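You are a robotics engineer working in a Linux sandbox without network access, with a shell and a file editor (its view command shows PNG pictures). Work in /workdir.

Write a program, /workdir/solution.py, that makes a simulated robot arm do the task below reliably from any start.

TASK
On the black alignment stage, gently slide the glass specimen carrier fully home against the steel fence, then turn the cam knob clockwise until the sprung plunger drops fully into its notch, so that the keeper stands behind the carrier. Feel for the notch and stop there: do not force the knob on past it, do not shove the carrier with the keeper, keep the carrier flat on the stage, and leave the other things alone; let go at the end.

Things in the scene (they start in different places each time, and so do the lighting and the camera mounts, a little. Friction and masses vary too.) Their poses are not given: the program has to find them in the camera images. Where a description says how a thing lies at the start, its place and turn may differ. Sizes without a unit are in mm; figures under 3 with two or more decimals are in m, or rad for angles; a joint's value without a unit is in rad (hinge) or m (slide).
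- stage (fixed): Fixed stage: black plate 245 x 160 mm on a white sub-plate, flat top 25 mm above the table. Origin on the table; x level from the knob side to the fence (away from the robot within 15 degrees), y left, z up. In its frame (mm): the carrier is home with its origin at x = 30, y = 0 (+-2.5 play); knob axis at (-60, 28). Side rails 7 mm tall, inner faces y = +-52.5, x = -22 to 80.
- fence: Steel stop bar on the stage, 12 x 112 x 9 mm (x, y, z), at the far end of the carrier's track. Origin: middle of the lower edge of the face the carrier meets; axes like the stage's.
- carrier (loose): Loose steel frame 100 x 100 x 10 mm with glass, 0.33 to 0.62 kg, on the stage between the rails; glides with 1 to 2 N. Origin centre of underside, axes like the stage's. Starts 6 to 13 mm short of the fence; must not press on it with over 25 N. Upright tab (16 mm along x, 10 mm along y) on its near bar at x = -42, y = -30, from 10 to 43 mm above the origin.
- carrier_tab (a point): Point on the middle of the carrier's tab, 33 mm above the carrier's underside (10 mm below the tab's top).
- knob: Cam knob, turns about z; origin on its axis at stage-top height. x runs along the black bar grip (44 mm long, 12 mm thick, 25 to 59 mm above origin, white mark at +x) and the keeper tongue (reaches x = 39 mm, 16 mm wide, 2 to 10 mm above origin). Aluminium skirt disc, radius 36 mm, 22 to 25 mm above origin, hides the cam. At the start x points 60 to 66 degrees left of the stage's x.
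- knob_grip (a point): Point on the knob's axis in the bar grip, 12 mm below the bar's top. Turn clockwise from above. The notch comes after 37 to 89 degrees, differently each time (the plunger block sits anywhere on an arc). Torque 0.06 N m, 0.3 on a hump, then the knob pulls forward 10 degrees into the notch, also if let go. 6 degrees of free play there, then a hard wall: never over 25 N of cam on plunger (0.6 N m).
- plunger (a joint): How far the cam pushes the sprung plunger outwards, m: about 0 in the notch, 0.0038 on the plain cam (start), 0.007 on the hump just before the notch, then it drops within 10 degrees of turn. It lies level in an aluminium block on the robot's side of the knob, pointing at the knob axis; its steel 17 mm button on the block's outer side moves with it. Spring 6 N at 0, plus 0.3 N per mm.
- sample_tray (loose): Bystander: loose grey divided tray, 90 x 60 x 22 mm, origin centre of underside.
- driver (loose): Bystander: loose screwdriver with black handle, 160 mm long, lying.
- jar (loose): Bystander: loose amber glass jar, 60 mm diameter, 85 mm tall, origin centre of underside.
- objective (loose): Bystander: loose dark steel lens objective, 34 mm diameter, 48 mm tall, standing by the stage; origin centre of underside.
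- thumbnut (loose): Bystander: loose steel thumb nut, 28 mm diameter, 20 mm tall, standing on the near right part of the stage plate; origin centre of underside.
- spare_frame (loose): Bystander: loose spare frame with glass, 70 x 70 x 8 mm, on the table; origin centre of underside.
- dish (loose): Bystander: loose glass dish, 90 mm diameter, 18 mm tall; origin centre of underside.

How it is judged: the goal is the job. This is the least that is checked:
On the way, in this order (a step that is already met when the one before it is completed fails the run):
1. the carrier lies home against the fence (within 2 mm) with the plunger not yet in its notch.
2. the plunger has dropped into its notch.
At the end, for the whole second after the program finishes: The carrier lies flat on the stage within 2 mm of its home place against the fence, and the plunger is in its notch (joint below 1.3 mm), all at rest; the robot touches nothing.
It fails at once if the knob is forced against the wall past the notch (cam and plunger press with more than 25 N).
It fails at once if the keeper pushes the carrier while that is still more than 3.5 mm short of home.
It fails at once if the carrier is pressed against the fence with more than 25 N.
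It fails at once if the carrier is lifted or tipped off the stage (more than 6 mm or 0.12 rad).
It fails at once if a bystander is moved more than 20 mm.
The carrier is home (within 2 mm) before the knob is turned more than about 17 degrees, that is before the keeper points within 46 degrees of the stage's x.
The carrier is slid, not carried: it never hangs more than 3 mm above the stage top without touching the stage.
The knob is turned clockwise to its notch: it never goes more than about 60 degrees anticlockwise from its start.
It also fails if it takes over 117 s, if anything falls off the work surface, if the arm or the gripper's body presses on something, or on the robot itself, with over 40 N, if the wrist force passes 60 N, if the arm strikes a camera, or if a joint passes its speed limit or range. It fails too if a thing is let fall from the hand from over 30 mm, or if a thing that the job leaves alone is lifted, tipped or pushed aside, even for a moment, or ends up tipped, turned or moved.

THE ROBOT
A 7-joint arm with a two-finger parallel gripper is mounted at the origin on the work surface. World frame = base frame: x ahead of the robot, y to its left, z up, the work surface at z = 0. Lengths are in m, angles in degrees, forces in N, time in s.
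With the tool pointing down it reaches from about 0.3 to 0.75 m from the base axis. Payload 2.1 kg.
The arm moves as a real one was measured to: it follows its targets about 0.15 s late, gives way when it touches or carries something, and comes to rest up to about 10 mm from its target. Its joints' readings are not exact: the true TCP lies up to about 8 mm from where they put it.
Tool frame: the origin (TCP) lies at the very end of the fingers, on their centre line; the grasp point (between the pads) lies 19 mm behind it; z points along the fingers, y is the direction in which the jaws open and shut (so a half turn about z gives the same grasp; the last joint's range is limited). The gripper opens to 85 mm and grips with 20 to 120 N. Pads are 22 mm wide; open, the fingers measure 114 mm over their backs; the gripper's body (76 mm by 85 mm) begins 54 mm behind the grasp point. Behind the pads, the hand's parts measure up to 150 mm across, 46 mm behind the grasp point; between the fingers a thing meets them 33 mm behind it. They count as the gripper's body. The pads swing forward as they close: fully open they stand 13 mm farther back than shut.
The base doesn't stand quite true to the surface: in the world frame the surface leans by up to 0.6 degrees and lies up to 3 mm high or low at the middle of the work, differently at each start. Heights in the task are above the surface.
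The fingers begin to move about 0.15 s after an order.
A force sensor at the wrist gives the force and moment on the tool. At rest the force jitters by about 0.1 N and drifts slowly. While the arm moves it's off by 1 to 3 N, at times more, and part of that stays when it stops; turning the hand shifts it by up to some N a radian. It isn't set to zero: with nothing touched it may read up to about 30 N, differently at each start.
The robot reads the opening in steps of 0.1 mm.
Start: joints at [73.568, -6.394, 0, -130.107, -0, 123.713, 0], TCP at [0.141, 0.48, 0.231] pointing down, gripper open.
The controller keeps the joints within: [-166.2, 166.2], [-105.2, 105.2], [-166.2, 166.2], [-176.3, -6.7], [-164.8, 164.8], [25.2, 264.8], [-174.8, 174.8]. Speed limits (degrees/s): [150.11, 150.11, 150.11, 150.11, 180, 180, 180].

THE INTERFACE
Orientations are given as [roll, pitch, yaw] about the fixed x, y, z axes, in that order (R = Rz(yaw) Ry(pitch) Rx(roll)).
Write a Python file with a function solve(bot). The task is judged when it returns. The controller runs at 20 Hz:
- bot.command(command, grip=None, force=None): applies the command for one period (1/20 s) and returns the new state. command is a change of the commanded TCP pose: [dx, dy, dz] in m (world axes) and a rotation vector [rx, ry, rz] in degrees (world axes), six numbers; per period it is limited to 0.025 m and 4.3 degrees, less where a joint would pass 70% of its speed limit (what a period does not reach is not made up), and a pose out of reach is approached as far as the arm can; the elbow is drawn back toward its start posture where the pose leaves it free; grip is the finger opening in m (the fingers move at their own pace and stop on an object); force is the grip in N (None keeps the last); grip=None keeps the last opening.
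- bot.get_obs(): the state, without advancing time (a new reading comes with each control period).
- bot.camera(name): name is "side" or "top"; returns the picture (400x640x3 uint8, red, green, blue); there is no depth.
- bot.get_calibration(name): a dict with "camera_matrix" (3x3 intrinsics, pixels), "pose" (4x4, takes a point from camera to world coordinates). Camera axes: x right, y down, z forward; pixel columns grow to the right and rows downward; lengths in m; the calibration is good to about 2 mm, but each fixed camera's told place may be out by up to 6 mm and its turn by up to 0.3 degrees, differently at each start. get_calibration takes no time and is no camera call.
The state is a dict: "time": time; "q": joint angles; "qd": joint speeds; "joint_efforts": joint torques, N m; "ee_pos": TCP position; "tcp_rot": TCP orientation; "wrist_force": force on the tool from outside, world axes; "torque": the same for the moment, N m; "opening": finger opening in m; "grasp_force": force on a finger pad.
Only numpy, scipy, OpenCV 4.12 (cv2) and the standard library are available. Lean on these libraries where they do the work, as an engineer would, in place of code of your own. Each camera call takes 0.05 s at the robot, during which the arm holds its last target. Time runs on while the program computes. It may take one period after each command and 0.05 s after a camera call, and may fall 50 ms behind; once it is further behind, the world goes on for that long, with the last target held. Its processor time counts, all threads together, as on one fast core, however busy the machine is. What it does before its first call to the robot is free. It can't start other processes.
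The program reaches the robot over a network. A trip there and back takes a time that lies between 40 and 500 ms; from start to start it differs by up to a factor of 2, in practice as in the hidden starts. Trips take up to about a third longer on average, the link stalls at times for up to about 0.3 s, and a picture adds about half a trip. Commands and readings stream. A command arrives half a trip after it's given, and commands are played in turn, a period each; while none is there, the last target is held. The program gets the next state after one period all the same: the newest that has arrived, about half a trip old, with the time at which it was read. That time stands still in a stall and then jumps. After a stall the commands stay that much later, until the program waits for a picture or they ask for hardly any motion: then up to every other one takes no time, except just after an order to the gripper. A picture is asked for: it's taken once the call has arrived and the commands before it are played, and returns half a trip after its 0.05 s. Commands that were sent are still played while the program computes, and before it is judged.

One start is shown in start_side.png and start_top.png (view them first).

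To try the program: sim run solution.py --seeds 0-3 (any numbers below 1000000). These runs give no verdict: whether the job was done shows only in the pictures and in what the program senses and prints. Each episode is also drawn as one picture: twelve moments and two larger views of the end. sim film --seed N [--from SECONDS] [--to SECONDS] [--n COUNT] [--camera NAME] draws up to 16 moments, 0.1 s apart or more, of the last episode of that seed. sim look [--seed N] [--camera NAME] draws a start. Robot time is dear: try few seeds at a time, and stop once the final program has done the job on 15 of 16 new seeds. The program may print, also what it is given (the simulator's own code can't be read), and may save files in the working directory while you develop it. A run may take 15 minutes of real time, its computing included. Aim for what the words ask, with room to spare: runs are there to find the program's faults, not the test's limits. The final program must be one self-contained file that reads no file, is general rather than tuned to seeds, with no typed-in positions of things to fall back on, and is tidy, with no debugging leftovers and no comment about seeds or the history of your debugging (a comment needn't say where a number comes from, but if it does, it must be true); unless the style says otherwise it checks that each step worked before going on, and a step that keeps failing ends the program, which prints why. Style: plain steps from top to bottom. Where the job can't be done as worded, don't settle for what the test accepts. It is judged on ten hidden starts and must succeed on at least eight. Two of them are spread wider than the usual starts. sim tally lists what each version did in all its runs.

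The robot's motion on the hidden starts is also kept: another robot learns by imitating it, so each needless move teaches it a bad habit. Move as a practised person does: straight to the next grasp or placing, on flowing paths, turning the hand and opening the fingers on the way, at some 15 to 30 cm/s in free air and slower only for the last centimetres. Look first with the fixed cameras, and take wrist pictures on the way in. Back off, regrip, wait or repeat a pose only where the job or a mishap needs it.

View /workdir/start_side.png

View /workdir/start_top.png

```bash
cd /workdir; ls -la; sim --help; sim run --help; sim look --help; sim film --help; nproc; python3 -V
```

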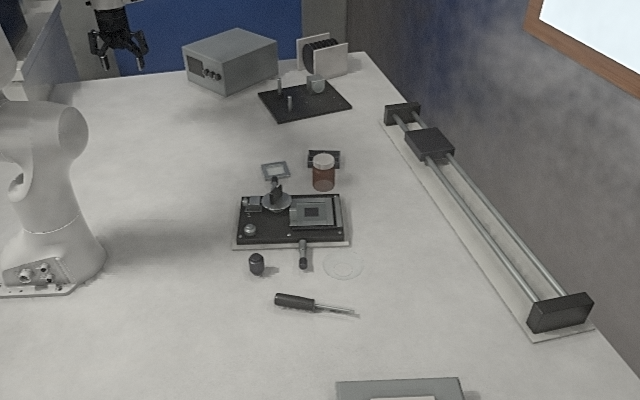

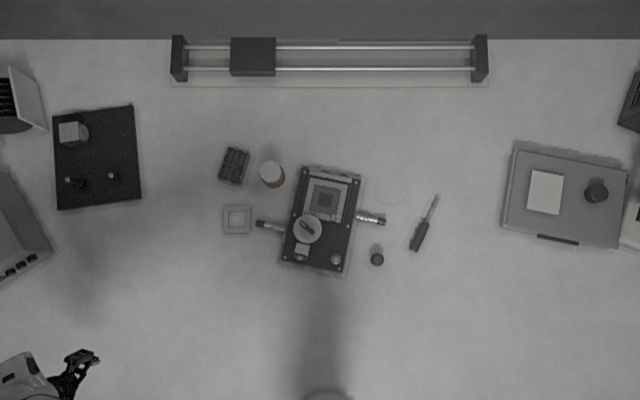

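```text
total 616
drwxr-xr-x  3 agent agent   4096 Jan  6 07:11 .
drwxr-xr-x 23 root  root    4096 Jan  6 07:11 ..
drwxr-xr-x  2 agent agent   4096 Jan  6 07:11 pics
-rw-r--r--  1 agent agent 323049 Jan  1  1970 start_side.png
-rw-r--r--  1 agent agent 291171 Jan  1  1970 start_top.png
usage: sim [-h] {run,look,film,tally} ...

positional arguments:
  {run,look,film,tally}

options:
  -h, --help            show this help message and exit
usage: sim run [-h] [--seeds SEEDS] [--film] program

positional arguments:
  program

options:
  -h, --help     show this help message and exit
  --seeds SEEDS
  --film
usage: sim look [-h] [--seed SEED] [--camera CAMERA]

options:
  -h, --help       show this help message and exit
  --seed SEED
  --camera CAMERA
usage: sim film [-h] [--seed SEED] [--from START] [--to STOP] [--n N]
                [--camera CAMERA]

options:
  -h, --help       show this help message and exit
  --seed SEED
  --from START
  --to STOP
  --n N
  --camera CAMERA
4
Python 3.13.15
```

```bash
cd /workdir; ls pics; mkdir -p dev; cat > dev/grab.py <<'E'
import numpy as np, cv2, pickle, time, os
def solve(bot):
    o=bot.get_obs(); print(o)
    d={}
    for n in ('side','top'):
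        d[n]=[bot.camera(n) for _ in range(3)]; d[n+'_cal']=bot.get_calibration(n); print(d[n+'_cal'])
        print(bot.get_obs()['time'])
    k=len([f for f in os.listdir('/workdir/dev') if f.startswith('g_')])
    pickle.dump(d,open('/workdir/dev/g_%d_%08x.pkl'%(k,int(d['top'][0].sum())),'wb'))
E
sim run dev/grab.py --seeds 0; ls dev pics; sim tally
python3 -c "
import cv2
a=cv2.imread('start_side.png')[150:290,215:375];b=cv2.imread('start_top.png')[150:290,240:400]
cv2.imwrite('dev/z.png',cv2.hconcat([cv2.resize(x,None,fx=6,fy=6,interpolation=cv2.INTER_CUBIC) for x in (a,b)]))"
```

View /workdir/dev/z.png

```text
seed 0: ran (3.84 s)
  peaks (forces smoothed over 0.04 s; joint_speed as a share of its limit): {'wrist_N': 0.07, 'joint_speed': 0.0}
  printed:
    {'time': 0.0, 'q': array([ 7.35663788e+01, -6.43843143e+00,  2.68878083e-03, -1.30162794e+02,
            3.57626965e-06,  1.23702896e+02,  2.65217275e-03]), 'qd': array([-0.09227231, -0.05757187, -0.08652369, -0.00612304,  0.03834048,
            0.14082783, -0.00404115]), 'joint_efforts': array([-6.60846717e-02, -2.68649314e+01, -1.41971239e-01,  2.28839705e+01,
            6.57443980e-01,  2.41549687e+00, -1.17859951e-02]), 'ee_pos': array([0.14132378, 0.47921929, 0.23124585]), 'tcp_rot': array([1.79999700e+02, 2.14668857e-02, 7.35663963e+01]), 'wrist_force': array([  3.76388222,   7.31843508, -12.26375294]), 'torque': array([ 0.18794956, -0.23649981, -0.08548604]), 'grasp_force': 0.0, 'opening': 0.085386}
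    {'camera_matrix': array([[494.94420697,   0.        , 314.04997686],
           [  0.        , 494.94420697, 199.35041615],
           [  0.        ,   0.        ,   1.        ]]), 'pose': array([[ 0.97471962, -0.13090199,  0.18106998,  0.34915611],
           [-0.22337055, -0.58984366,  0.77600905, -0.88861504],
           [ 0.00522185, -0.79683695, -0.60417184,  0.7616517 ],
           [ 0.        ,  0.        ,  0.        ,  1.        ]])}
    1.1417
    {'camera_matrix': array([[464.1130445 ,   0.        , 322.45446491],
           [  0.        , 464.1130445 , 199.09901435],
           [  0.        ,   0.        ,   1.        ]]), 'pose': array([[-0.00729799, -0.98364059,  0.17999425,  0.34820661],
           [-0.99996614,  0.00786308,  0.00242619, -0.0091457 ],
           [-0.0038018 , -0.17997045, -0.98366467,  1.19756961],
           [ 0.        ,  0.        ,  0.        ,  1.        ]])}
    2.4167
1 run
dev:
g_0_05184b49.pkl
grab.py

pics:
version 1, dev/grab.py: 1 runs, on seeds 0; peak wrist force 0 N, highest fall 0 mm, largest shift of a thing to be left alone 0 mm
The program as it stands hasn't run.
```

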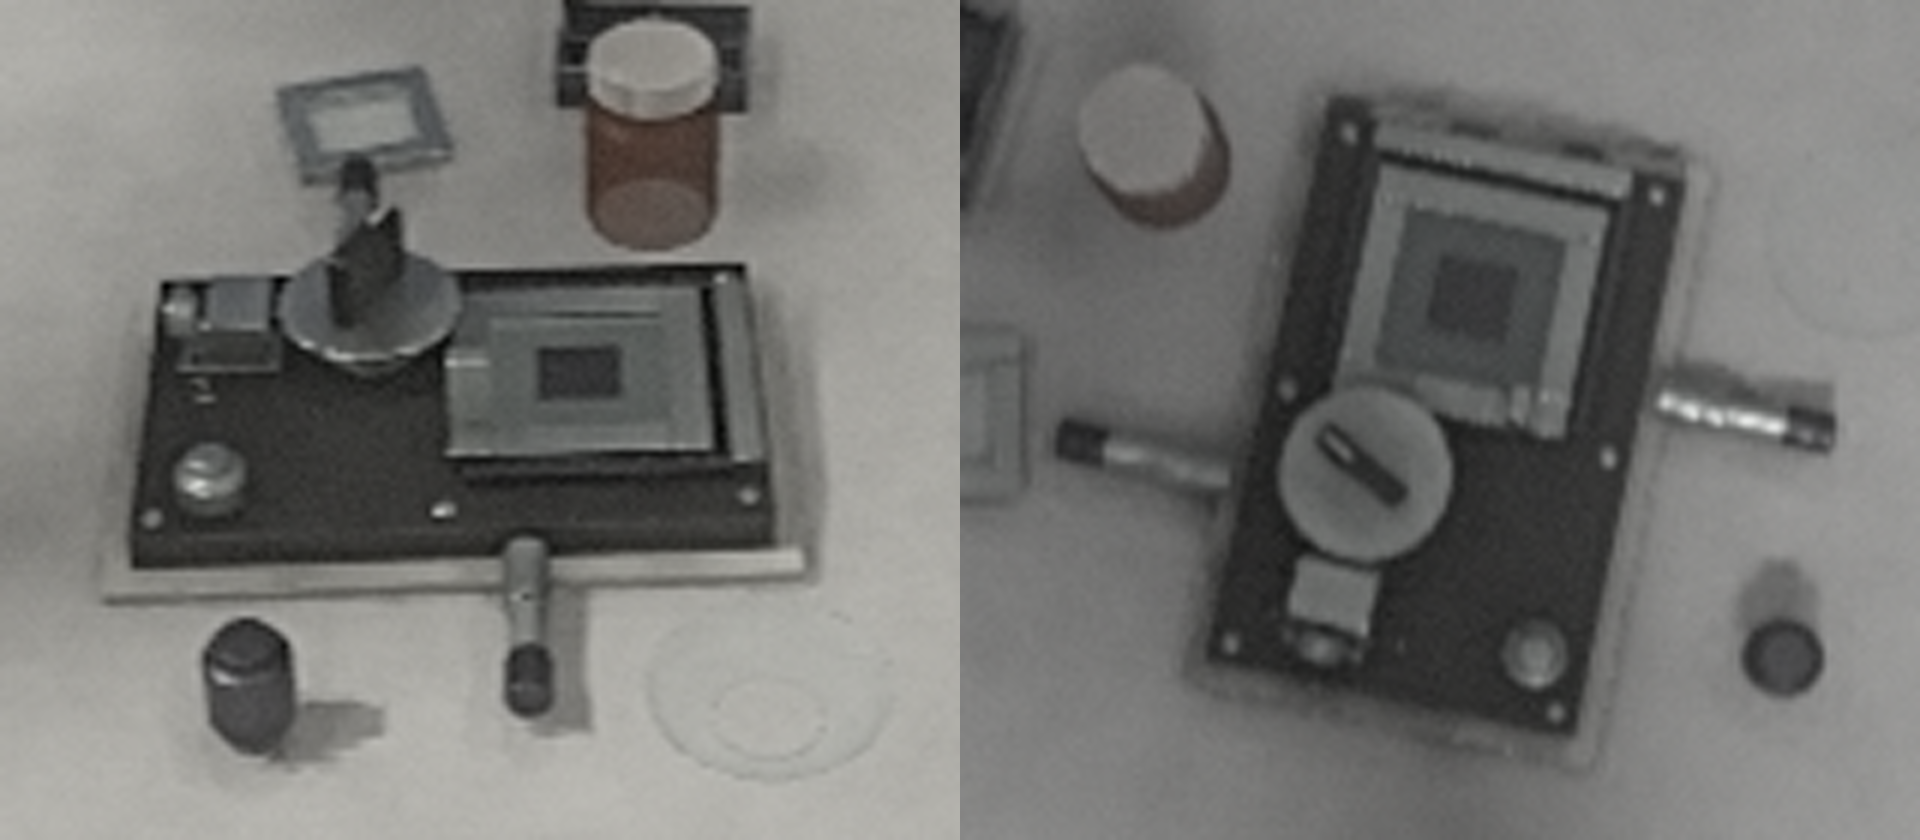

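```bash
cd /workdir; sim look --seed 1; sim look --seed 1 --camera top; ls -la . pics
```

```text
picture: /workdir/pics/look_1.png
picture: /workdir/pics/look_2.png
.:
total 620
drwxr-xr-x  4 agent agent   4096 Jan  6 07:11 .
drwxr-xr-x 23 root  root    4096 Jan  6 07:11 ..
drwxr-xr-x  2 agent agent   4096 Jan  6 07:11 dev
drwxr-xr-x  2 agent agent   4096 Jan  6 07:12 pics
-rw-r--r--  1 agent agent 323049 Jan  1  1970 start_side.png
-rw-r--r--  1 agent agent 291171 Jan  1  1970 start_top.png

pics:
total 620
drwxr-xr-x 2 agent agent   4096 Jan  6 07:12 .
drwxr-xr-x 4 agent agent   4096 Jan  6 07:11 ..
-rw-r--r-- 1 agent agent 330494 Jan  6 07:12 look_1.png
-rw-r--r-- 1 agent agent 293125 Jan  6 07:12 look_2.png
```

```bash
cd /workdir; for s in 2 3 4 5 6 7 8 9; do for c in side top; do f=$(sim look --seed $s --camera $c | awk '{print $2}'); cp $f dev/l_${s}_$c.png; done; done; cp pics/look_1.png dev/l_1_side.png; cp pics/look_2.png dev/l_1_top.png
python3 -c "
import cv2
for c,(y,x) in (('side',(110,190)),('top',(110,210))):
  ims=[cv2.resize(cv2.imread(f'dev/l_{s}_{c}.png')[y:y+200,x:x+220],None,fx=3,fy=3,interpolation=cv2.INTER_CUBIC) for s in range(1,10)]
  cv2.imwrite(f'dev/z{c}.png',cv2.vconcat([cv2.hconcat(ims[i:i+3]) for i in (0,3,6)]))"
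```

View /workdir/dev/ztop.png

View /workdir/dev/zside.png

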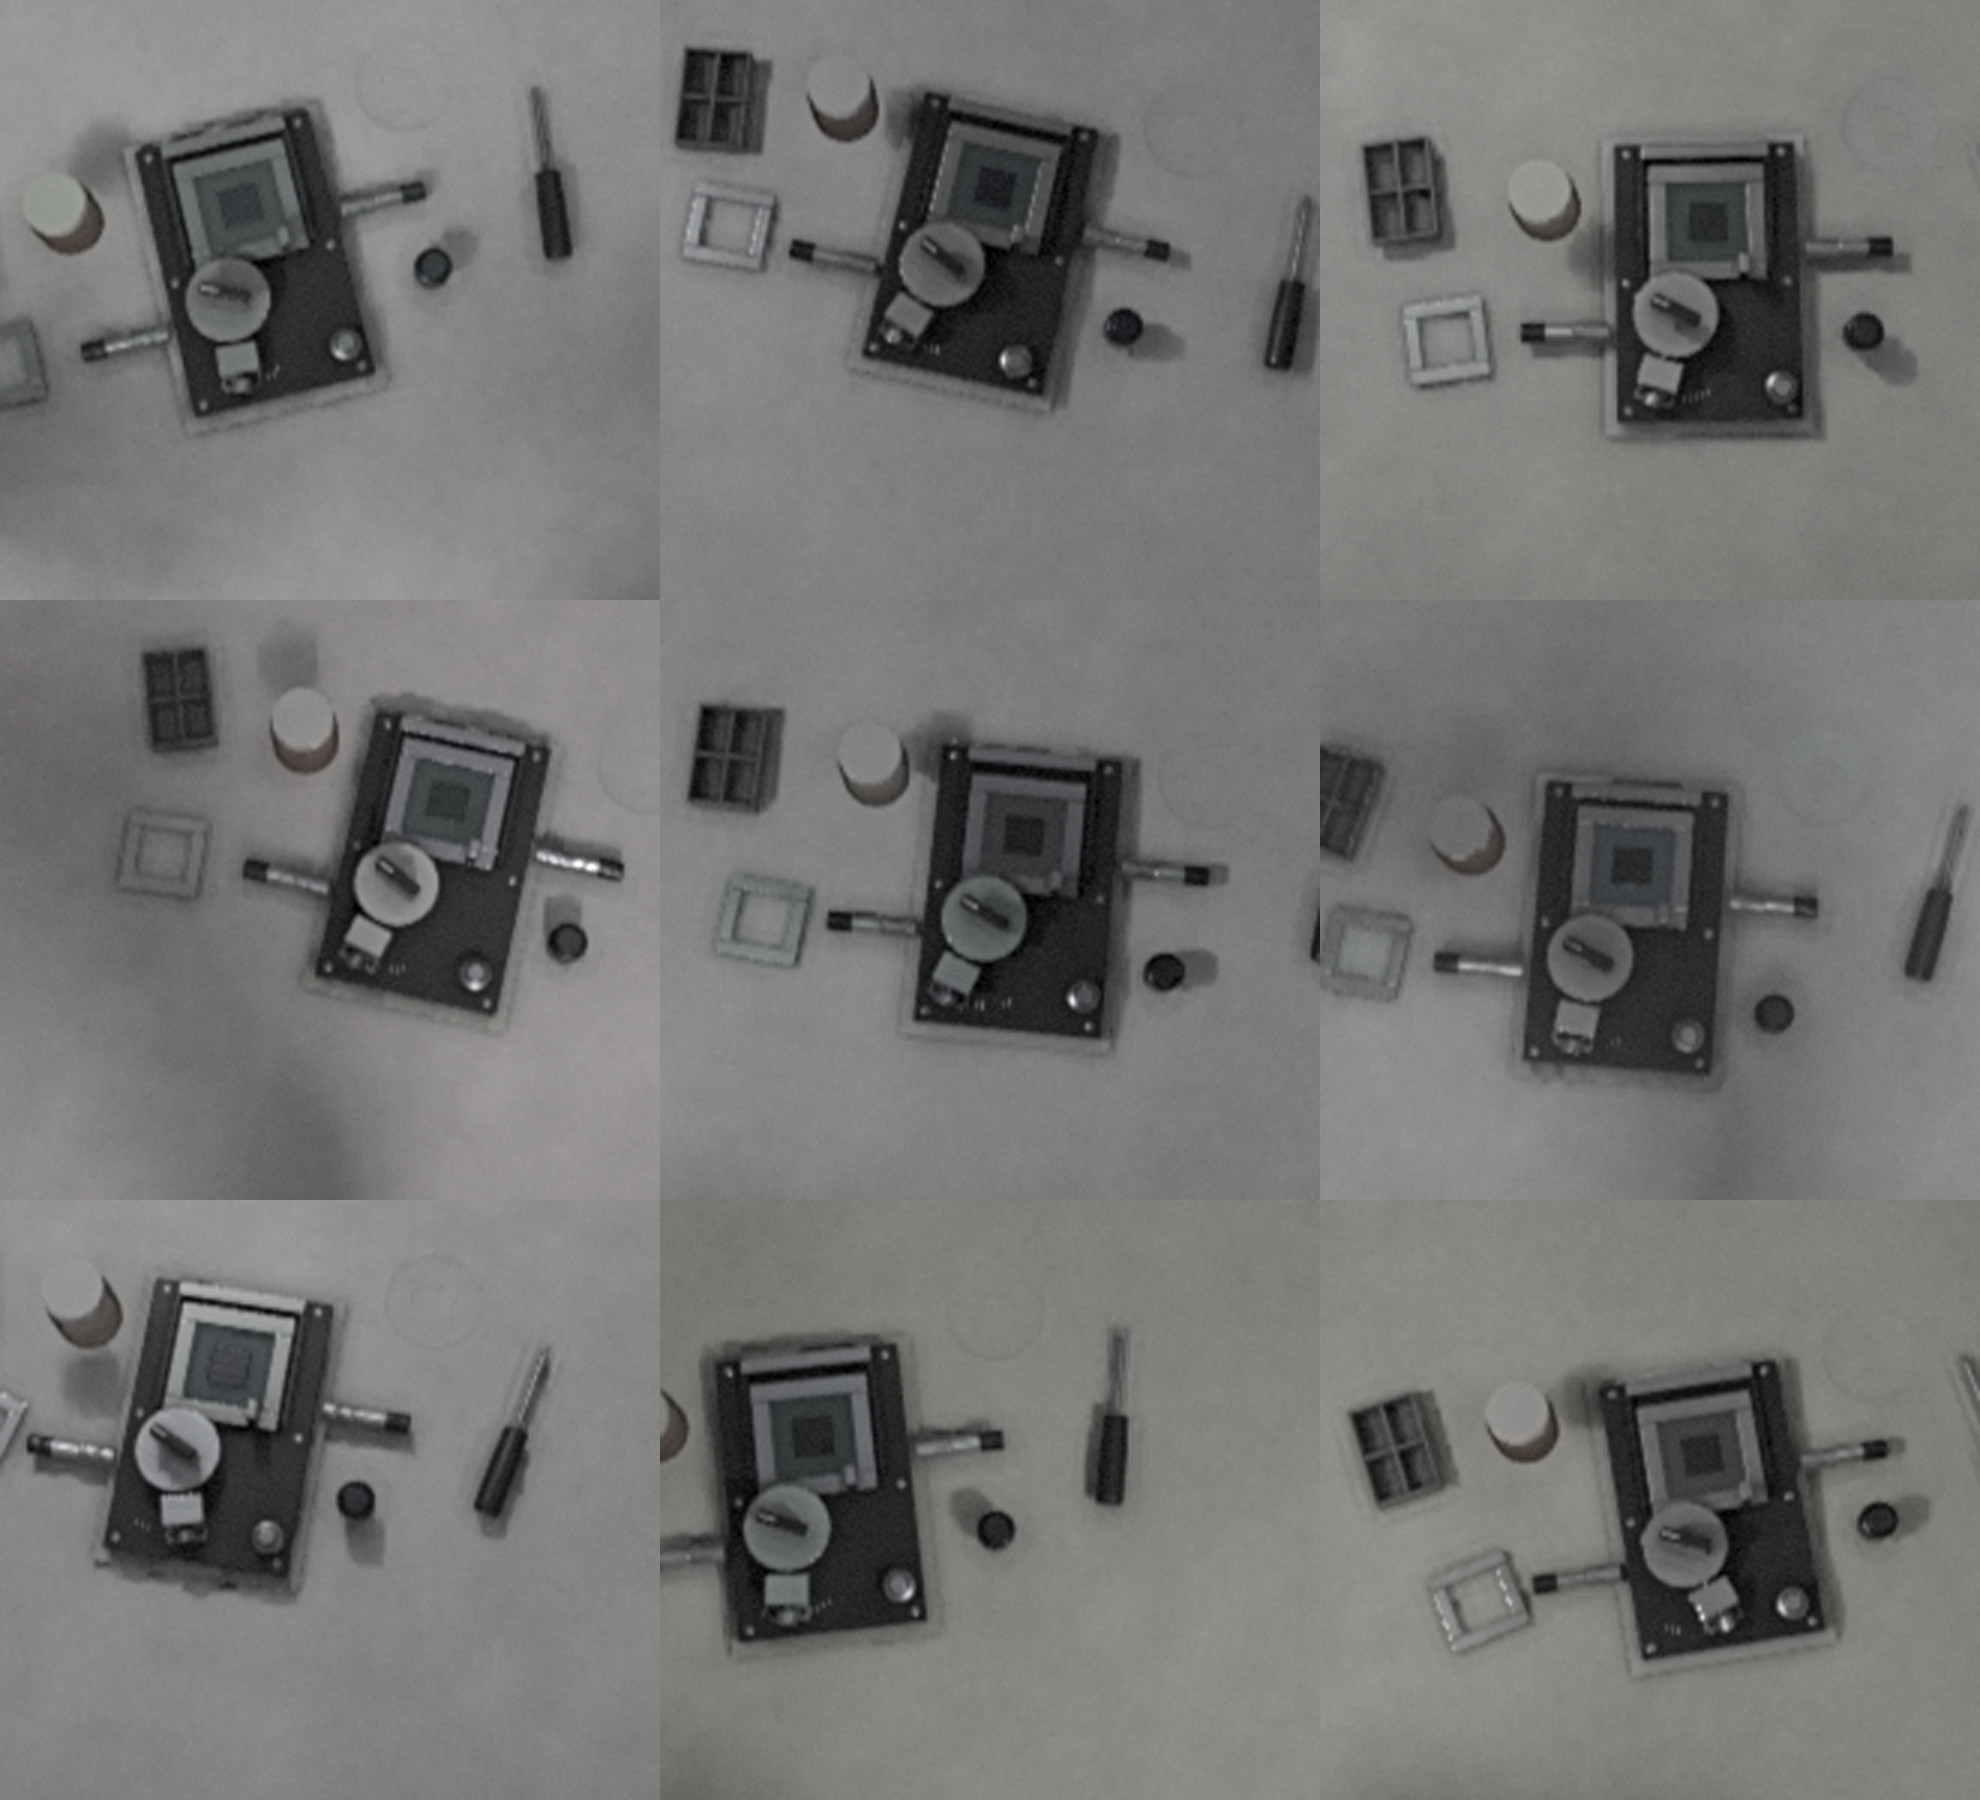

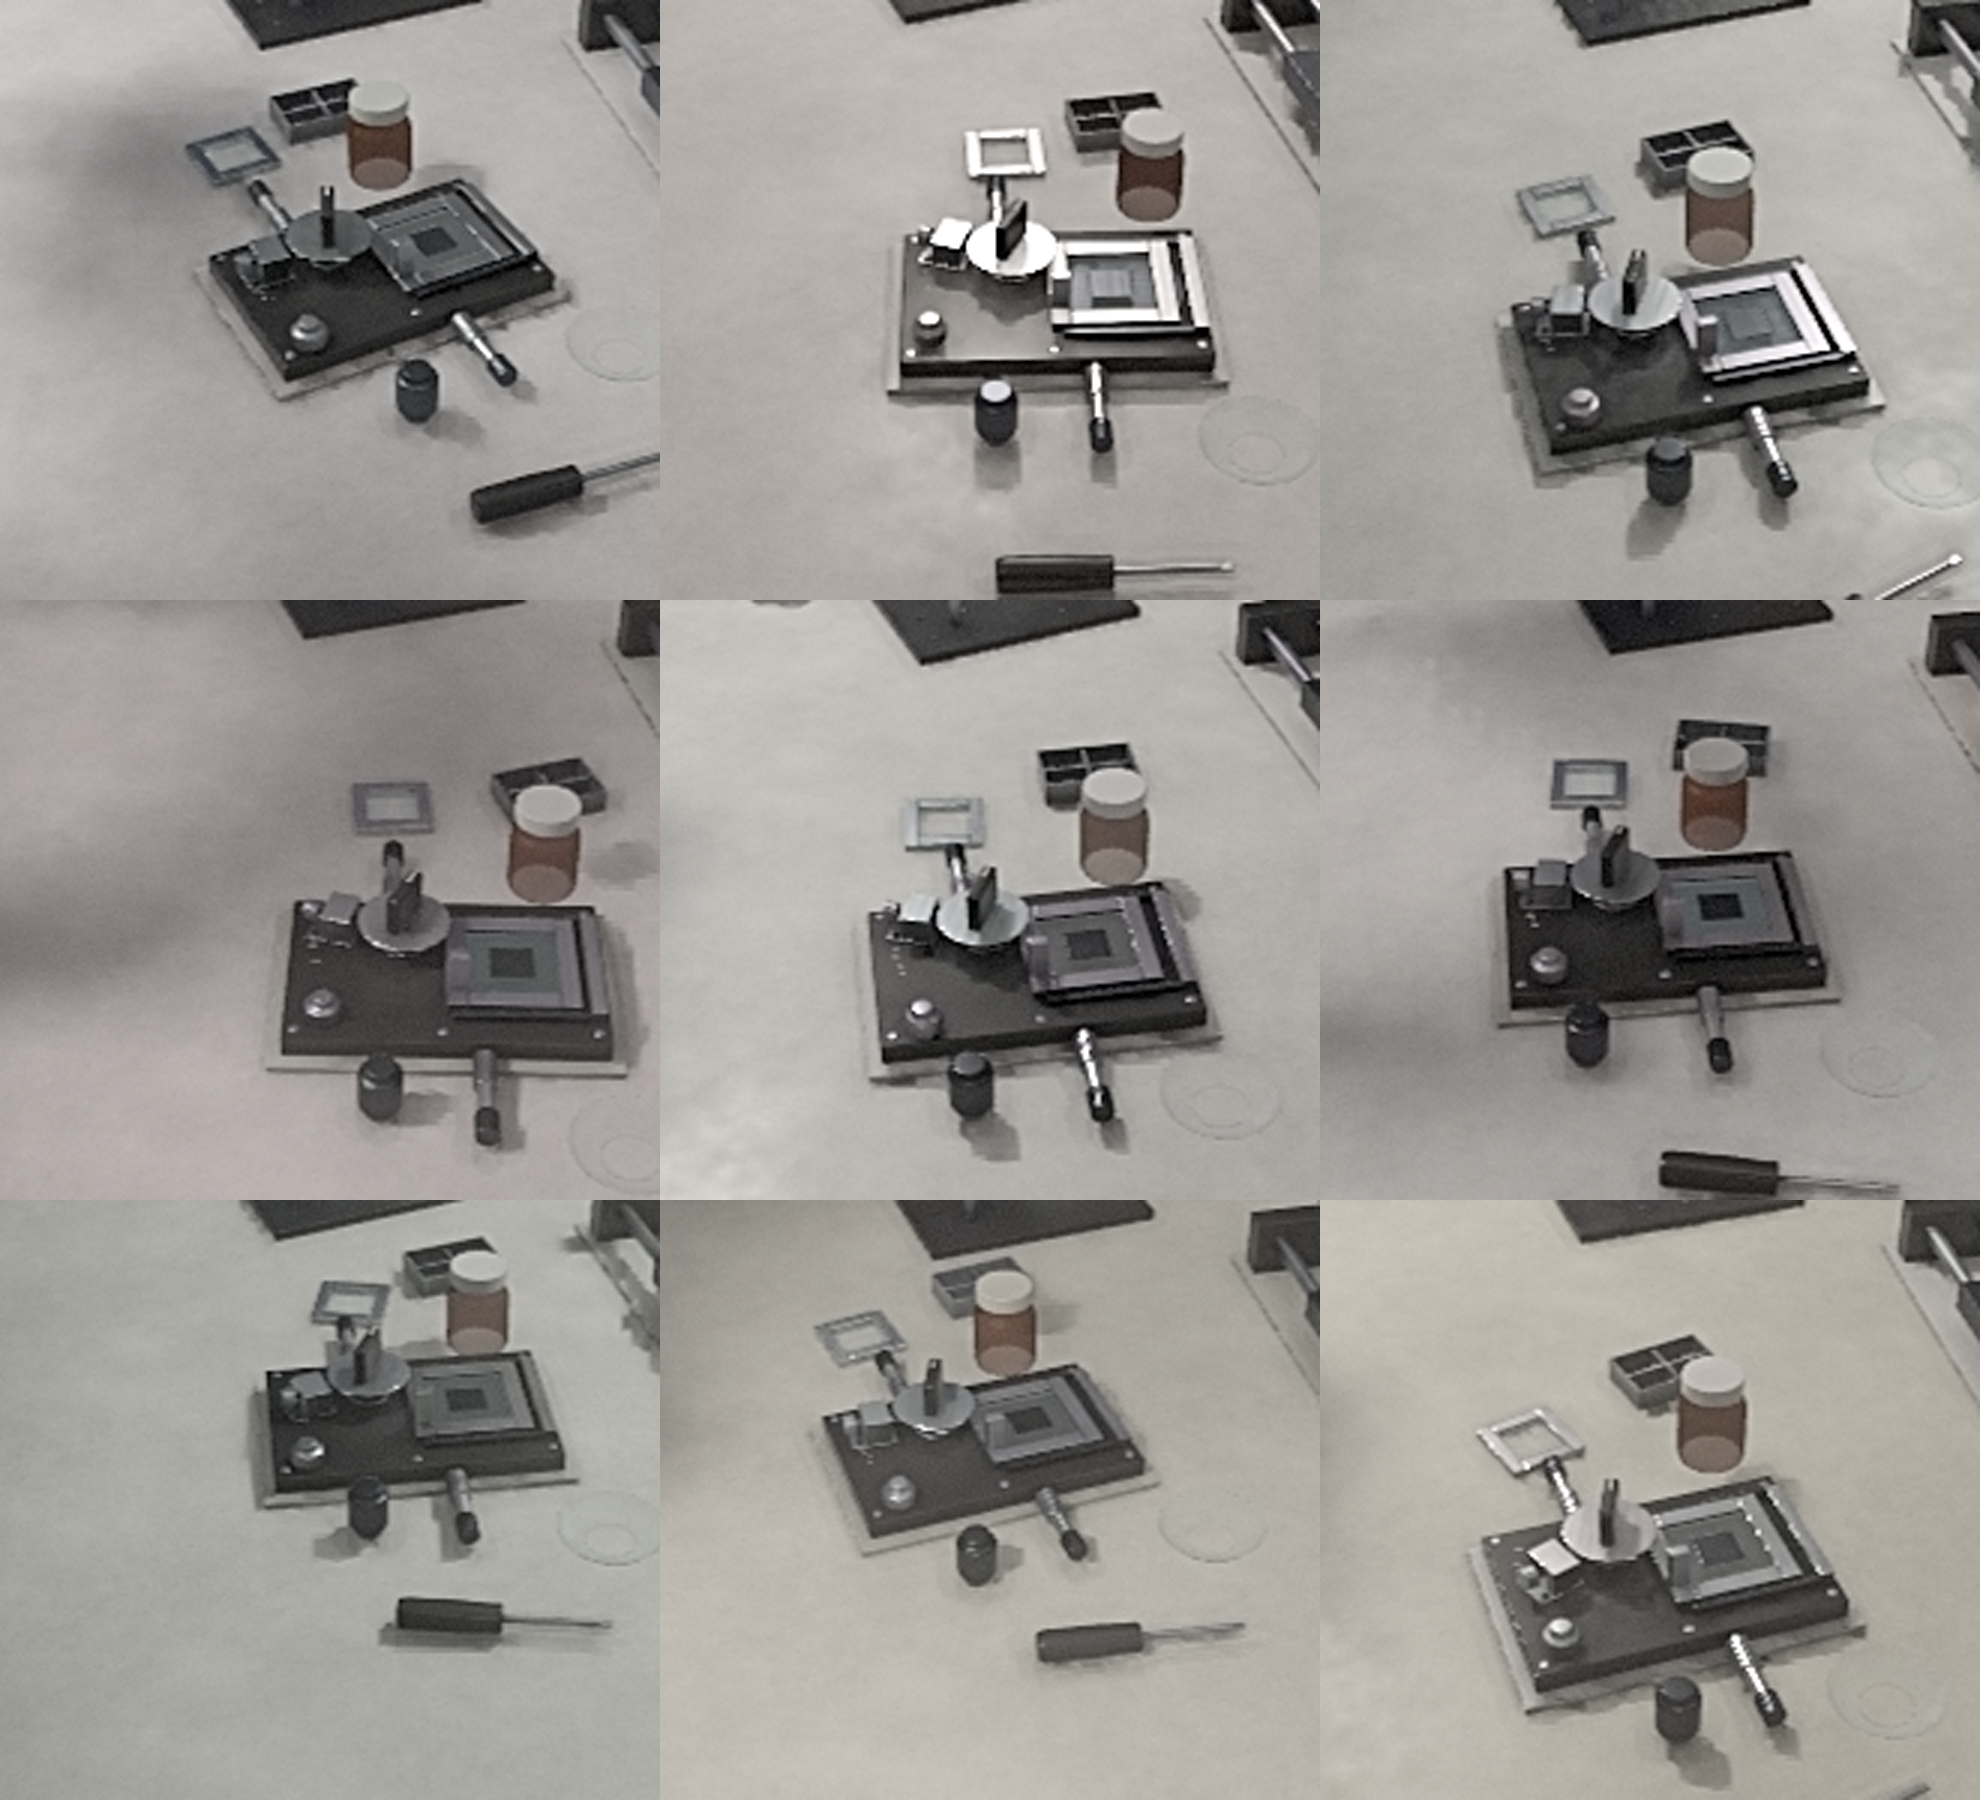

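```bash
cd /workdir; cat > dev/grab.py <<'E'
import numpy as np, cv2, pickle, time, os
def solve(bot):
    d={}
    for n in ('side','top'):
        d[n]=[bot.camera(n)]; d[n+'_cal']=bot.get_calibration(n)
        print(bot.get_obs()['time'])
    pickle.dump(d,open('/workdir/dev/g_x_%08x.pkl'%(int(d['top'][0].sum())),'wb'))
E
sim run dev/grab.py --seeds 1-9 | grep -v peaks | tr '\n' ' '; ls dev/*.pkl
cat > dev/name.py <<'E'
import glob,pickle,cv2,numpy as np,os
for f in glob.glob('dev/g_x*.pkl'):
    d=pickle.load(open(f,'rb'))
    e=[np.abs(cv2.imread(f'dev/l_{s}_top.png')[...,::-1].astype(float)-d['top'][0]).mean() for s in range(1,10)]
    print(np.argmin(e)+1,min(e)); os.rename(f,f'dev/s{np.argmin(e)+1}.pkl')
E
python3 dev/name.py; mv dev/g_0* dev/s0.pkl
```

```text
seed 1: ran (1.96 s)   printed:     0.2417     0.5667 seed 2: ran (2.05 s)   printed:     0.2667     0.6417 seed 3: ran (1.94 s)   printed:     0.2333     0.55 seed 4: ran (2.15 s)   printed:     0.3     0.725 seed 5: ran (1.94 s)   printed:     0.225     0.55 seed 6: ran (1.85 s)   printed:     0.2     0.475 seed 7: ran (1.82 s)   printed:     0.1917     0.45 seed 8: ran (1.83 s)   printed:     0.2     0.4667 seed 9: ran (1.84 s)   printed:     0.1917     0.4667 9 run dev/g_0_05184b49.pkl
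dev/g_x_048d21c2.pkl
dev/g_x_04a2227b.pkl
dev/g_x_04c7bab2.pkl
dev/g_x_04d195b3.pkl
dev/g_x_04de33c6.pkl
dev/g_x_04e8cb13.pkl
dev/g_x_04fcde9e.pkl
dev/g_x_0512fc72.pkl
dev/g_x_053c357f.pkl
2 1.81190234375
3 1.7288697916666667
5 1.87442578125
7 1.7223541666666666
1 1.7048671875
8 1.9182721354166667
6 1.81805078125
4 1.7939778645833333
9 1.7805299479166667
```

```bash
cd /workdir; cat > dev/v0.py <<'E'
import numpy as np, cv2, pickle
from scipy import ndimage, optimize
def project(cal,P):
    T=cal['pose'];c=(P-T[:3,3])@T[:3,:3];u=c@cal['camera_matrix'].T
    return u[...,:2]/u[...,2:]
def towd(pose,p):
    x,y,a=pose;c,s=np.cos(a),np.sin(a)
    return np.stack([x+c*p[...,0]-s*p[...,1],y+s*p[...,0]+c*p[...,1],p[...,2]+.025],-1)
def rect(g,cal,pose,xs,ys,z,it=cv2.INTER_CUBIC):
    X,Y=np.meshgrid(xs,ys);u=project(cal,towd(pose,np.stack([X,Y,X*0+z],-1))).astype('f4')
    return cv2.remap(g,u[...,0],u[...,1],it,borderMode=cv2.BORDER_REPLICATE)
def coarse(g,cal):
    xs=np.arange(-.165,.111,.003);ys=np.arange(-.096,.0961,.003);X,Y=np.meshgrid(xs,ys)
    t=np.ones_like(X);t[(X>-.15)&(X<.095)&(abs(Y)<.08)]=0;t[(abs(X-.02)<.05)&(abs(Y)<.05)]=.5;t[np.hypot(X+.06,Y-.028)<.036]=1
    best=(-1,)
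    for a in np.radians(np.arange(-30,31,3)):
        gx=np.arange(-.4,.4,.003);gy=np.arange(-.45,.45,.003)
        r=cv2.matchTemplate(rect(g,cal,(.52,0,a),gx,gy,0),t.astype('f4'),cv2.TM_CCOEFF_NORMED)
        _,m,_,(i,j)=cv2.minMaxLoc(r)
        if m>best[0]:
            p=towd((.52,0,a),np.array([gx[i]-xs[0],gy[j]-ys[0],0]));best=(m,p[0],p[1],a)
    return best
if __name__=='__main__':
    xs=np.arange(-.17,.12,.0005);ys=np.arange(.1,-.1,-.0005)
    D=[pickle.load(open(f'dev/s{s}.pkl','rb')) for s in range(10)]
    G=[cv2.cvtColor(d['top'][0],cv2.COLOR_RGB2GRAY).astype('f4') for d in D]
    P=[]
    for d,g in zip(D,G):
        b=coarse(g,d['top_cal']);print(b,d['top_cal']['pose'][:3,3],d['side_cal']['pose'][:3,3]);P.append(np.array(b[1:]))
    for it in range(3):
        R=[rect(g,d['top_cal'],p,xs,ys,0) for g,d,p in zip(G,D,P)];M=np.mean(R,0)[::3,::3]
        for k in range(10):
            f=lambda q:-np.corrcoef(rect(G[k],D[k]['top_cal'],P[k]+q*[1e-3,1e-3,1e-2],xs[::3],ys[::3],0).ravel(),M.ravel())[0,1]
            P[k]=P[k]+optimize.minimize(f,np.zeros(3),method='Powell').x*[1e-3,1e-3,1e-2]
    out=[]
    for z in (0,.01,.025,.059):
        M=np.mean([rect(g,d['top_cal'],p,xs,ys,z) for g,d,p in zip(G,D,P)],0)
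        M=cv2.cvtColor(np.clip(M*1.7,0,255).astype('u1'),cv2.COLOR_GRAY2BGR)
        M=cv2.resize(M,None,fx=1.6,fy=1.6)
        f=lambda x,y:(int((x+170)*3.2),int((100-y)*3.2))
        if z==0: cv2.rectangle(M,f(-150,80),f(95,-80),(0,0,255))
        if z==.01: cv2.rectangle(M,f(80,56),f(92,-56),(0,0,255))
        if z==.025: cv2.circle(M,f(-60,28),115,(0,0,255))
        out.append(M)
    cv2.imwrite('dev/z.png',cv2.vconcat([cv2.hconcat(out[:2]),cv2.hconcat(out[2:])]))
    pickle.dump(P,open('dev/P.pkl','wb'))
E
python3 dev/v0.py
```

View /workdir/dev/z.png

```text
(0.6529418230056763, np.float64(0.5944320357384032), np.float64(0.026643424251344496), np.float64(-0.2617993877991494)) [ 0.34820661 -0.0091457   1.19756961] [ 0.34915611 -0.88861504  0.7616517 ]
(0.7218201756477356, np.float64(0.5950199375286317), np.float64(0.08955450280806829), np.float64(0.20943951023931956)) [0.34057342 0.00875968 1.21759893] [ 0.35504668 -0.86960588  0.78028465]
(0.7017147541046143, np.float64(0.6179139026493381), np.float64(0.003723931789924459), np.float64(-0.20943951023931956)) [0.33977557 0.01657766 1.22043835] [ 0.34346684 -0.87162707  0.79305984]
(0.6332937479019165, np.float64(0.5592039852705046), np.float64(-0.02197834249687761), np.float64(0.05235987755982989)) [0.34284431 0.00473779 1.21788815] [ 0.32101811 -0.86269768  0.75755274]
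(0.6715372800827026, np.float64(0.6010730556930997), np.float64(-0.07550602386951387), np.float64(-0.20943951023931956)) [ 0.33873022 -0.00285462  1.22361861] [ 0.36890771 -0.8957707   0.79849776]
(0.7250743508338928, np.float64(0.5615638656675835), np.float64(-0.02548421218651023), np.float64(-0.10471975511965978)) [0.3406702  0.00956729 1.20628979] [ 0.33176206 -0.88004086  0.77535737]
(0.7154363393783569, np.float64(0.5439105265117284), np.float64(0.01677160463199493), np.float64(-0.05235987755982989)) [ 0.37624782 -0.00816936  1.2130765 ] [ 0.3547281  -0.88515455  0.77941311]
(0.4924395978450775, np.float64(0.6100623577048847), np.float64(0.12024463283089831), np.float64(-0.10471975511965978)) [ 0.32166742 -0.01108084  1.20027252] [ 0.32692693 -0.89496451  0.7774486 ]
(0.6438312530517578, np.float64(0.5626117859631323), np.float64(0.14646923122974448), np.float64(0.15707963267948966)) [0.36666508 0.01756489 1.21223187] [ 0.36642089 -0.88204083  0.80363158]
(0.6920517683029175, np.float64(0.5616086428476403), np.float64(-0.03897076905037282), np.float64(0.15707963267948966)) [0.3490693  0.01175759 1.22126492] [ 0.36743925 -0.86501583  0.79015913]
```

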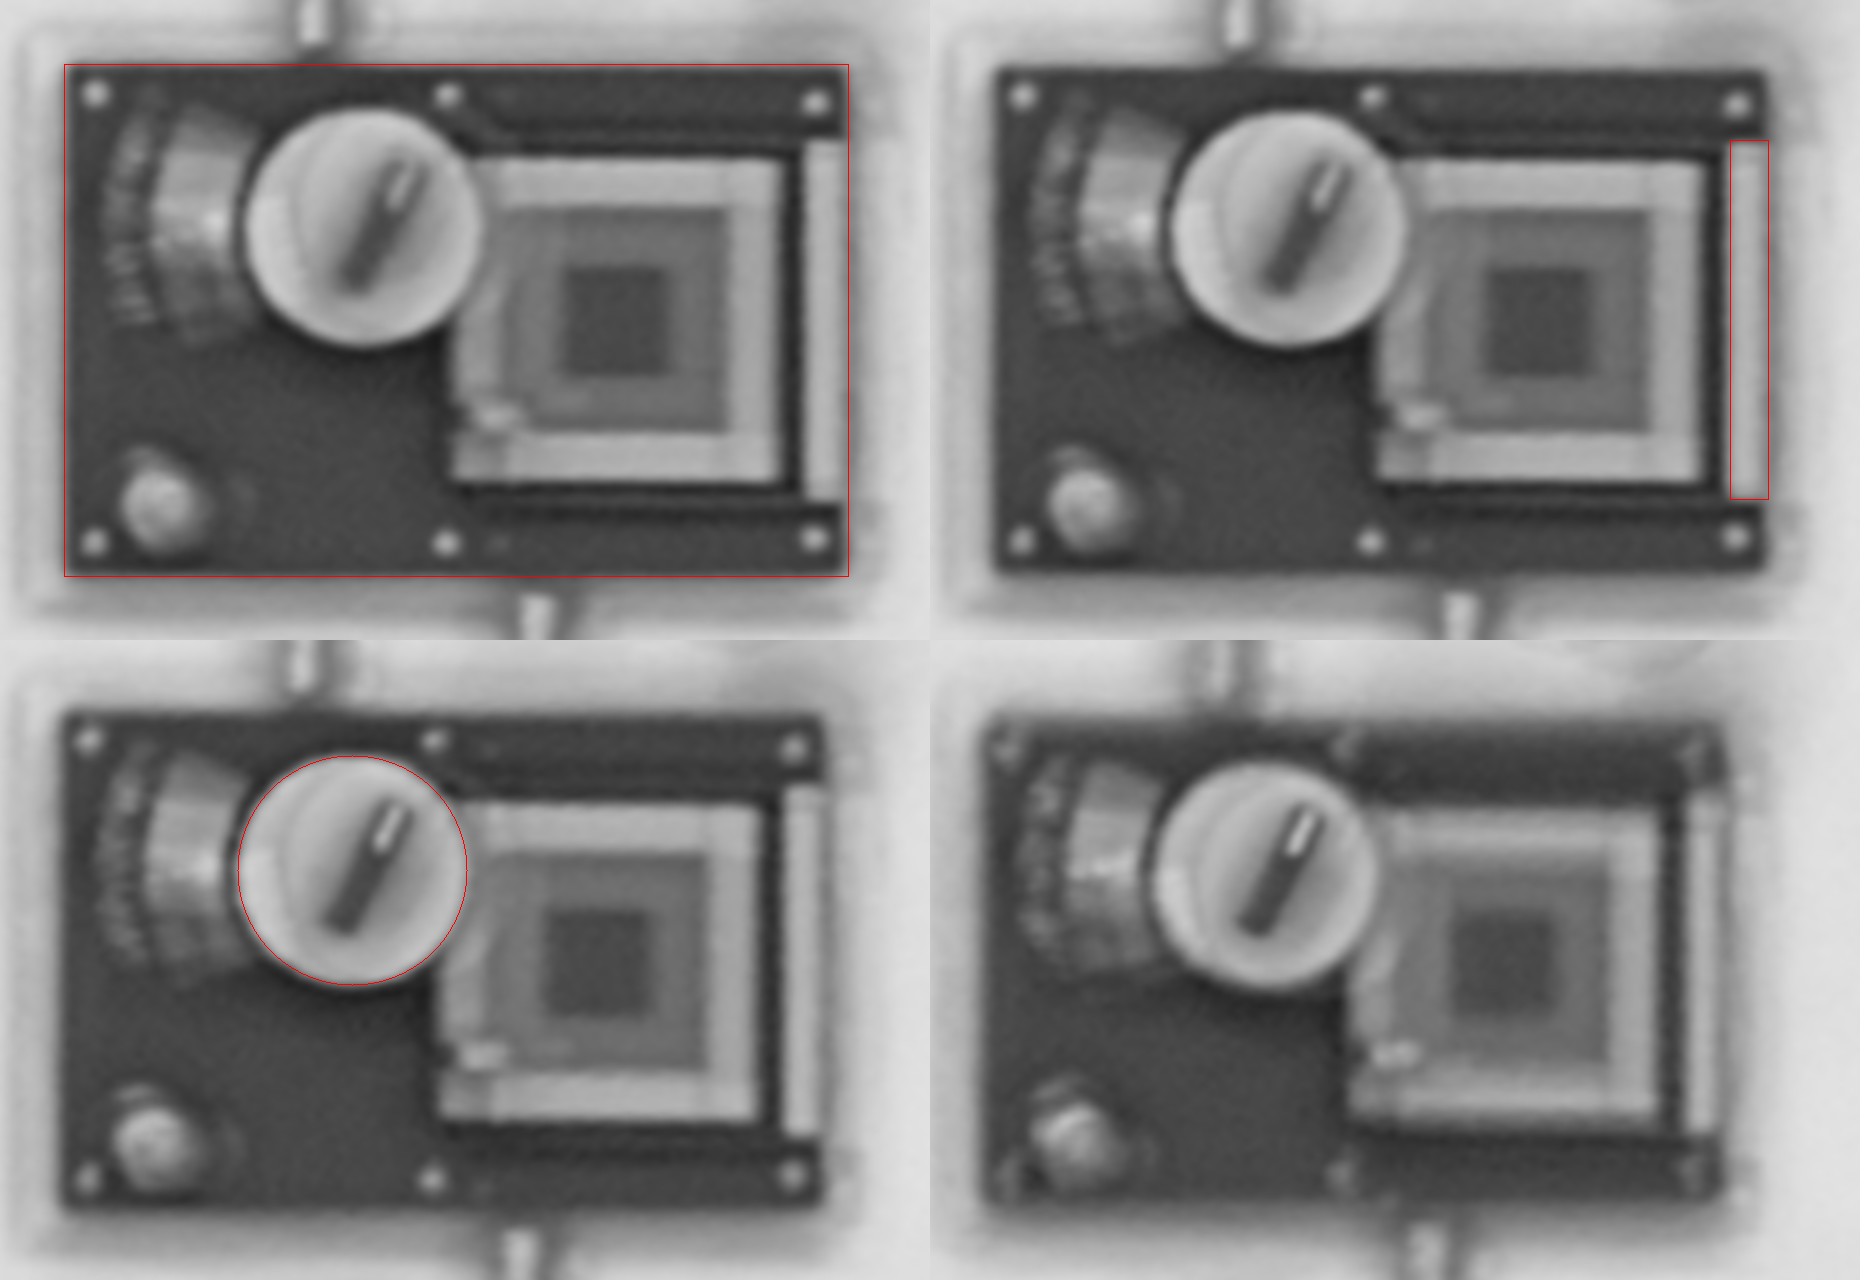

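```bash
cd /workdir; cat > dev/vis.py <<'E'
import cv2
import numpy as np
from scipy import ndimage, optimize
from scipy.spatial.transform import Rotation

MM = 1e-3
STAGE_TOP = 25 * MM
PLATE_X, PLATE_Y = (-150, 95), 80
SCREWS = [(x, s * y, 1) for x, y in ((-140, 70), (-30, 70), (85, 68)) for s in (-1, 1)]
KNOB, SKIRT_R, SKIRT_TOP, BAR_TOP = np.array([-60., 28.]), 36, 25, 59

def unit(deg):
    a = np.radians(deg)
    return np.stack([np.cos(a), np.sin(a)], -1)

def place(pose, points):
    """Points (mm) of a frame with pose (x mm, y mm, yaw deg), in its parent frame."""
    p = np.array(points, float)
    c, s = unit(pose[2])
    p[..., :2] = p[..., :2] @ [[c, s], [-s, c]] + pose[:2]
    return p

def line(a, b, n=20):
    return np.linspace(a, b, n)

class View:
    def __init__(self, img, cal):
        self.grey = cv2.cvtColor(img, cv2.COLOR_RGB2GRAY).astype(np.float32)
        self.soft = np.log(cv2.GaussianBlur(self.grey, (0, 0), 0.6) + 10)
        self.K, self.T = cal['camera_matrix'], cal['pose']
    def pixels(self, stage, points):
        world = place(stage, points) * MM + [0, 0, STAGE_TOP]
        u = (world - self.T[:3, 3]) @ self.T[:3, :3] @ self.K.T
        return u[..., :2] / u[..., 2:]
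    def light(self, stage, points):
        u = self.pixels(stage, points)
        return ndimage.map_coordinates(self.soft, [u[..., 1], u[..., 0]], order=1, mode='nearest')
    def step(self, stage, points, towards):
        return self.light(stage, points + towards) - self.light(stage, points - towards)

def grid(xs, ys, z):
    x, y = np.meshgrid(xs, ys)
    return np.stack([x, y, np.full(x.shape, z)], -1).astype(float)

def climb(score, start, steps):
    start = np.array(start, float)
    simplex = np.vstack([start, start + np.diag(steps)])
    r = optimize.minimize(lambda p: -score(p), start, method='Nelder-Mead', options=dict(initial_simplex=simplex, xatol=0.05, fatol=1e-3))
    return r.x, -r.fun

def search_stage(top):
    g = grid(np.arange(-165, 111, 4), np.arange(-96, 97, 4), 0)
    x, y = g[..., 0], g[..., 1]
    model = np.ones(x.shape, np.float32)
    model[(x > PLATE_X[0]) & (x < PLATE_X[1]) & (abs(y) < PLATE_Y)] = 0
    model[(abs(x - 20) < 50) & (abs(y) < 50)] = 0.6
    model[np.hypot(x - KNOB[0], y - KNOB[1]) < SKIRT_R] = 1
    area = grid(np.arange(-360, 360, 4), np.arange(-440, 440, 4), 0)
    found = []
    for yaw in range(-30, 31, 3):
        frame = (550, 0, yaw)
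        u = top.pixels(frame, area).astype(np.float32)
        flat = cv2.remap(top.soft, u, None, cv2.INTER_LINEAR, borderMode=cv2.BORDER_REPLICATE)
        _, match, _, (i, j) = cv2.minMaxLoc(cv2.matchTemplate(flat, model, cv2.TM_CCOEFF_NORMED))
        found.append((match, *place(frame, area[j, i] - g[0, 0])[:2], yaw))
    match, *pose = max(found)
    return np.array(pose), match

def plate_score(view, stage, use):
    pass
E
cat > dev/v1.py <<'E'
import sys;sys.path.insert(0,'dev')
from vis import *
import pickle,time
ring=np.c_[unit(np.arange(0,360,45)),np.zeros(8)]
S=np.array(SCREWS,float)
def screws(v,p):
    return np.mean(v.light(p,S)-v.light(p,S[:,None]+6*ring).mean(1))
circ=np.c_[unit(np.arange(0,360,10)),np.zeros(36)]
def skirt(v,p): return v.step(p,[*KNOB,25]+36*circ,-2*circ).mean()
def edges(v,p):
    eye=place((0,0,-p[2]),v.T[:3,3]*1e3-[p[0],p[1],0])
    s=[]
    for a,b,n in (((-145,80),(90,80),(0,1)),((-145,-80),(90,-80),(0,-1)),((-150,-75),(-150,75),(-1,0))):
        z=-ZB if np.dot(eye[:2]-a,n)>0 else 0
        s.append(v.step(p,line((*a,z),(*b,z),30),2*np.array([*n,0])).mean())
    return np.mean(s)
ZB=19
ims=[]
for s in range(10):
    d=pickle.load(open(f'dev/s{s}.pkl','rb'));top=View(d['top'][0],d['top_cal']);side=View(d['side'][0],d['side_cal'])
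    t=time.time();p0,m=search_stage(top);t=time.time()-t
    p,sc=climb(lambda p:screws(top,p)+skirt(top,p)+edges(top,p),p0,[3,3,1.5])
    pa,_=climb(lambda p:screws(top,p),p,[1,1,.5]);pb,_=climb(lambda p:skirt(top,p)+edges(top,p),p,[1,1,.5])
    f=lambda q:screws(side,q)+skirt(side,q)+edges(side,q)
    q0=max((p+[a,b,0] for a in range(-15,16,3) for b in range(-21,22,3)),key=f)
    q,sq=climb(f,q0,[2,2,1]);qa,_=climb(lambda p:screws(side,p),q,[1,1,.5])
    np.set_printoptions(precision=1,suppress=True)
    print(s,'%.2f %.2fs'%(m,t),p,'%.2f'%sc,pa-p,pb-p,'side',q-p,qa-q,'%.2f'%sq)
    ims.append([side.light(q,grid(np.arange(-170,120,.5),np.arange(130,-130,-.5),z)) for z in (0,25,-19,43)])
M=np.exp(np.mean(ims,0))*1.4
out=[]
for m in M:
    m=cv2.cvtColor(np.clip(m,0,255).astype('u1'),cv2.COLOR_GRAY2BGR);cv2.rectangle(m,(40,100),(530,420),(0,0,255));cv2.circle(m,(220,204),72,(0,0,255));out.append(m)
cv2.imwrite('dev/z.png',cv2.vconcat([cv2.hconcat(out[:2]),cv2.hconcat(out[2:])]))
E
python3 dev/v1.py
```

View /workdir/dev/z.png

```text
0 0.69 0.04s [594.1  25.6 -14. ] 1.69 [-1.   1.4 -0.1] [ 0.1 -0.6 -0.2] side [-7.2 -0.7 -0.4] [-1.5  0.2  0.5] 1.24
1 0.74 0.03s [594.5  89.9  12.8] 1.49 [-0.3  0.1 -0. ] [ 0.7 -0.4 -0. ] side [  4.4 -18.3  -0.5] [-1.   0.   0.2] 0.76
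2 0.71 0.03s [617.4   4.2 -11.7] 1.58 [-0.   0.6 -0.1] [ 0.3 -0.4  0.3] side [-2.5  3.7  0.2] [-0.1  0.8  0.3] 1.26
3 0.68 0.03s [559.7 -20.4   2.4] 1.53 [ 0.1  0.6 -0. ] [-0.1 -0.4 -0. ] side [ 0.2 -4.7  0.4] [-0.8  0.5 -0.2] 1.04
4 0.71 0.03s [598.2 -76.4 -12.3] 1.58 [-0.2  0.1  0. ] [1.  0.3 0.2] side [ 1.6  0.2 -0.3] [-0.2  0.2 -0. ] 1.07
5 0.74 0.03s [561.7 -24.   -6.2] 1.68 [-0.4  0.8 -0.2] [ 0.6 -0.5  0.1] side [-0.3  1.  -0.1] [0.1 0.2 0. ] 1.40
6 0.73 0.03s [543.2  17.3  -3.4] 1.28 [-0.  0.  0.] [ 0.6 -0.1 -0.1] side [ 5.7  6.1 -0.8] [-0.6  0.5  0.1] 1.19
7 0.55 0.03s [622.6 119.8  -7.6] 1.51 [0.1 0.1 0. ] [-0.3 -0.5 -0.1] side [-1.9  6.7 -0.1] [-0.1 -1.4 -0.1] 0.79
8 0.68 0.03s [564.3 143.9   8.1] 1.72 [-0.1 -0.4  0.1] [0.6 0.6 0.1] side [ -1.9 -10.3  -0.1] [-1.5  0.9  0.3] 0.54
9 0.72 0.03s [563.4 -38.2   7.9] 1.58 [-0.3  0.1  0. ] [ 0.7 -0.2  0.2] side [-11.9  -1.2   0.1] [-0.4  0.3 -0.3] 0.90
```

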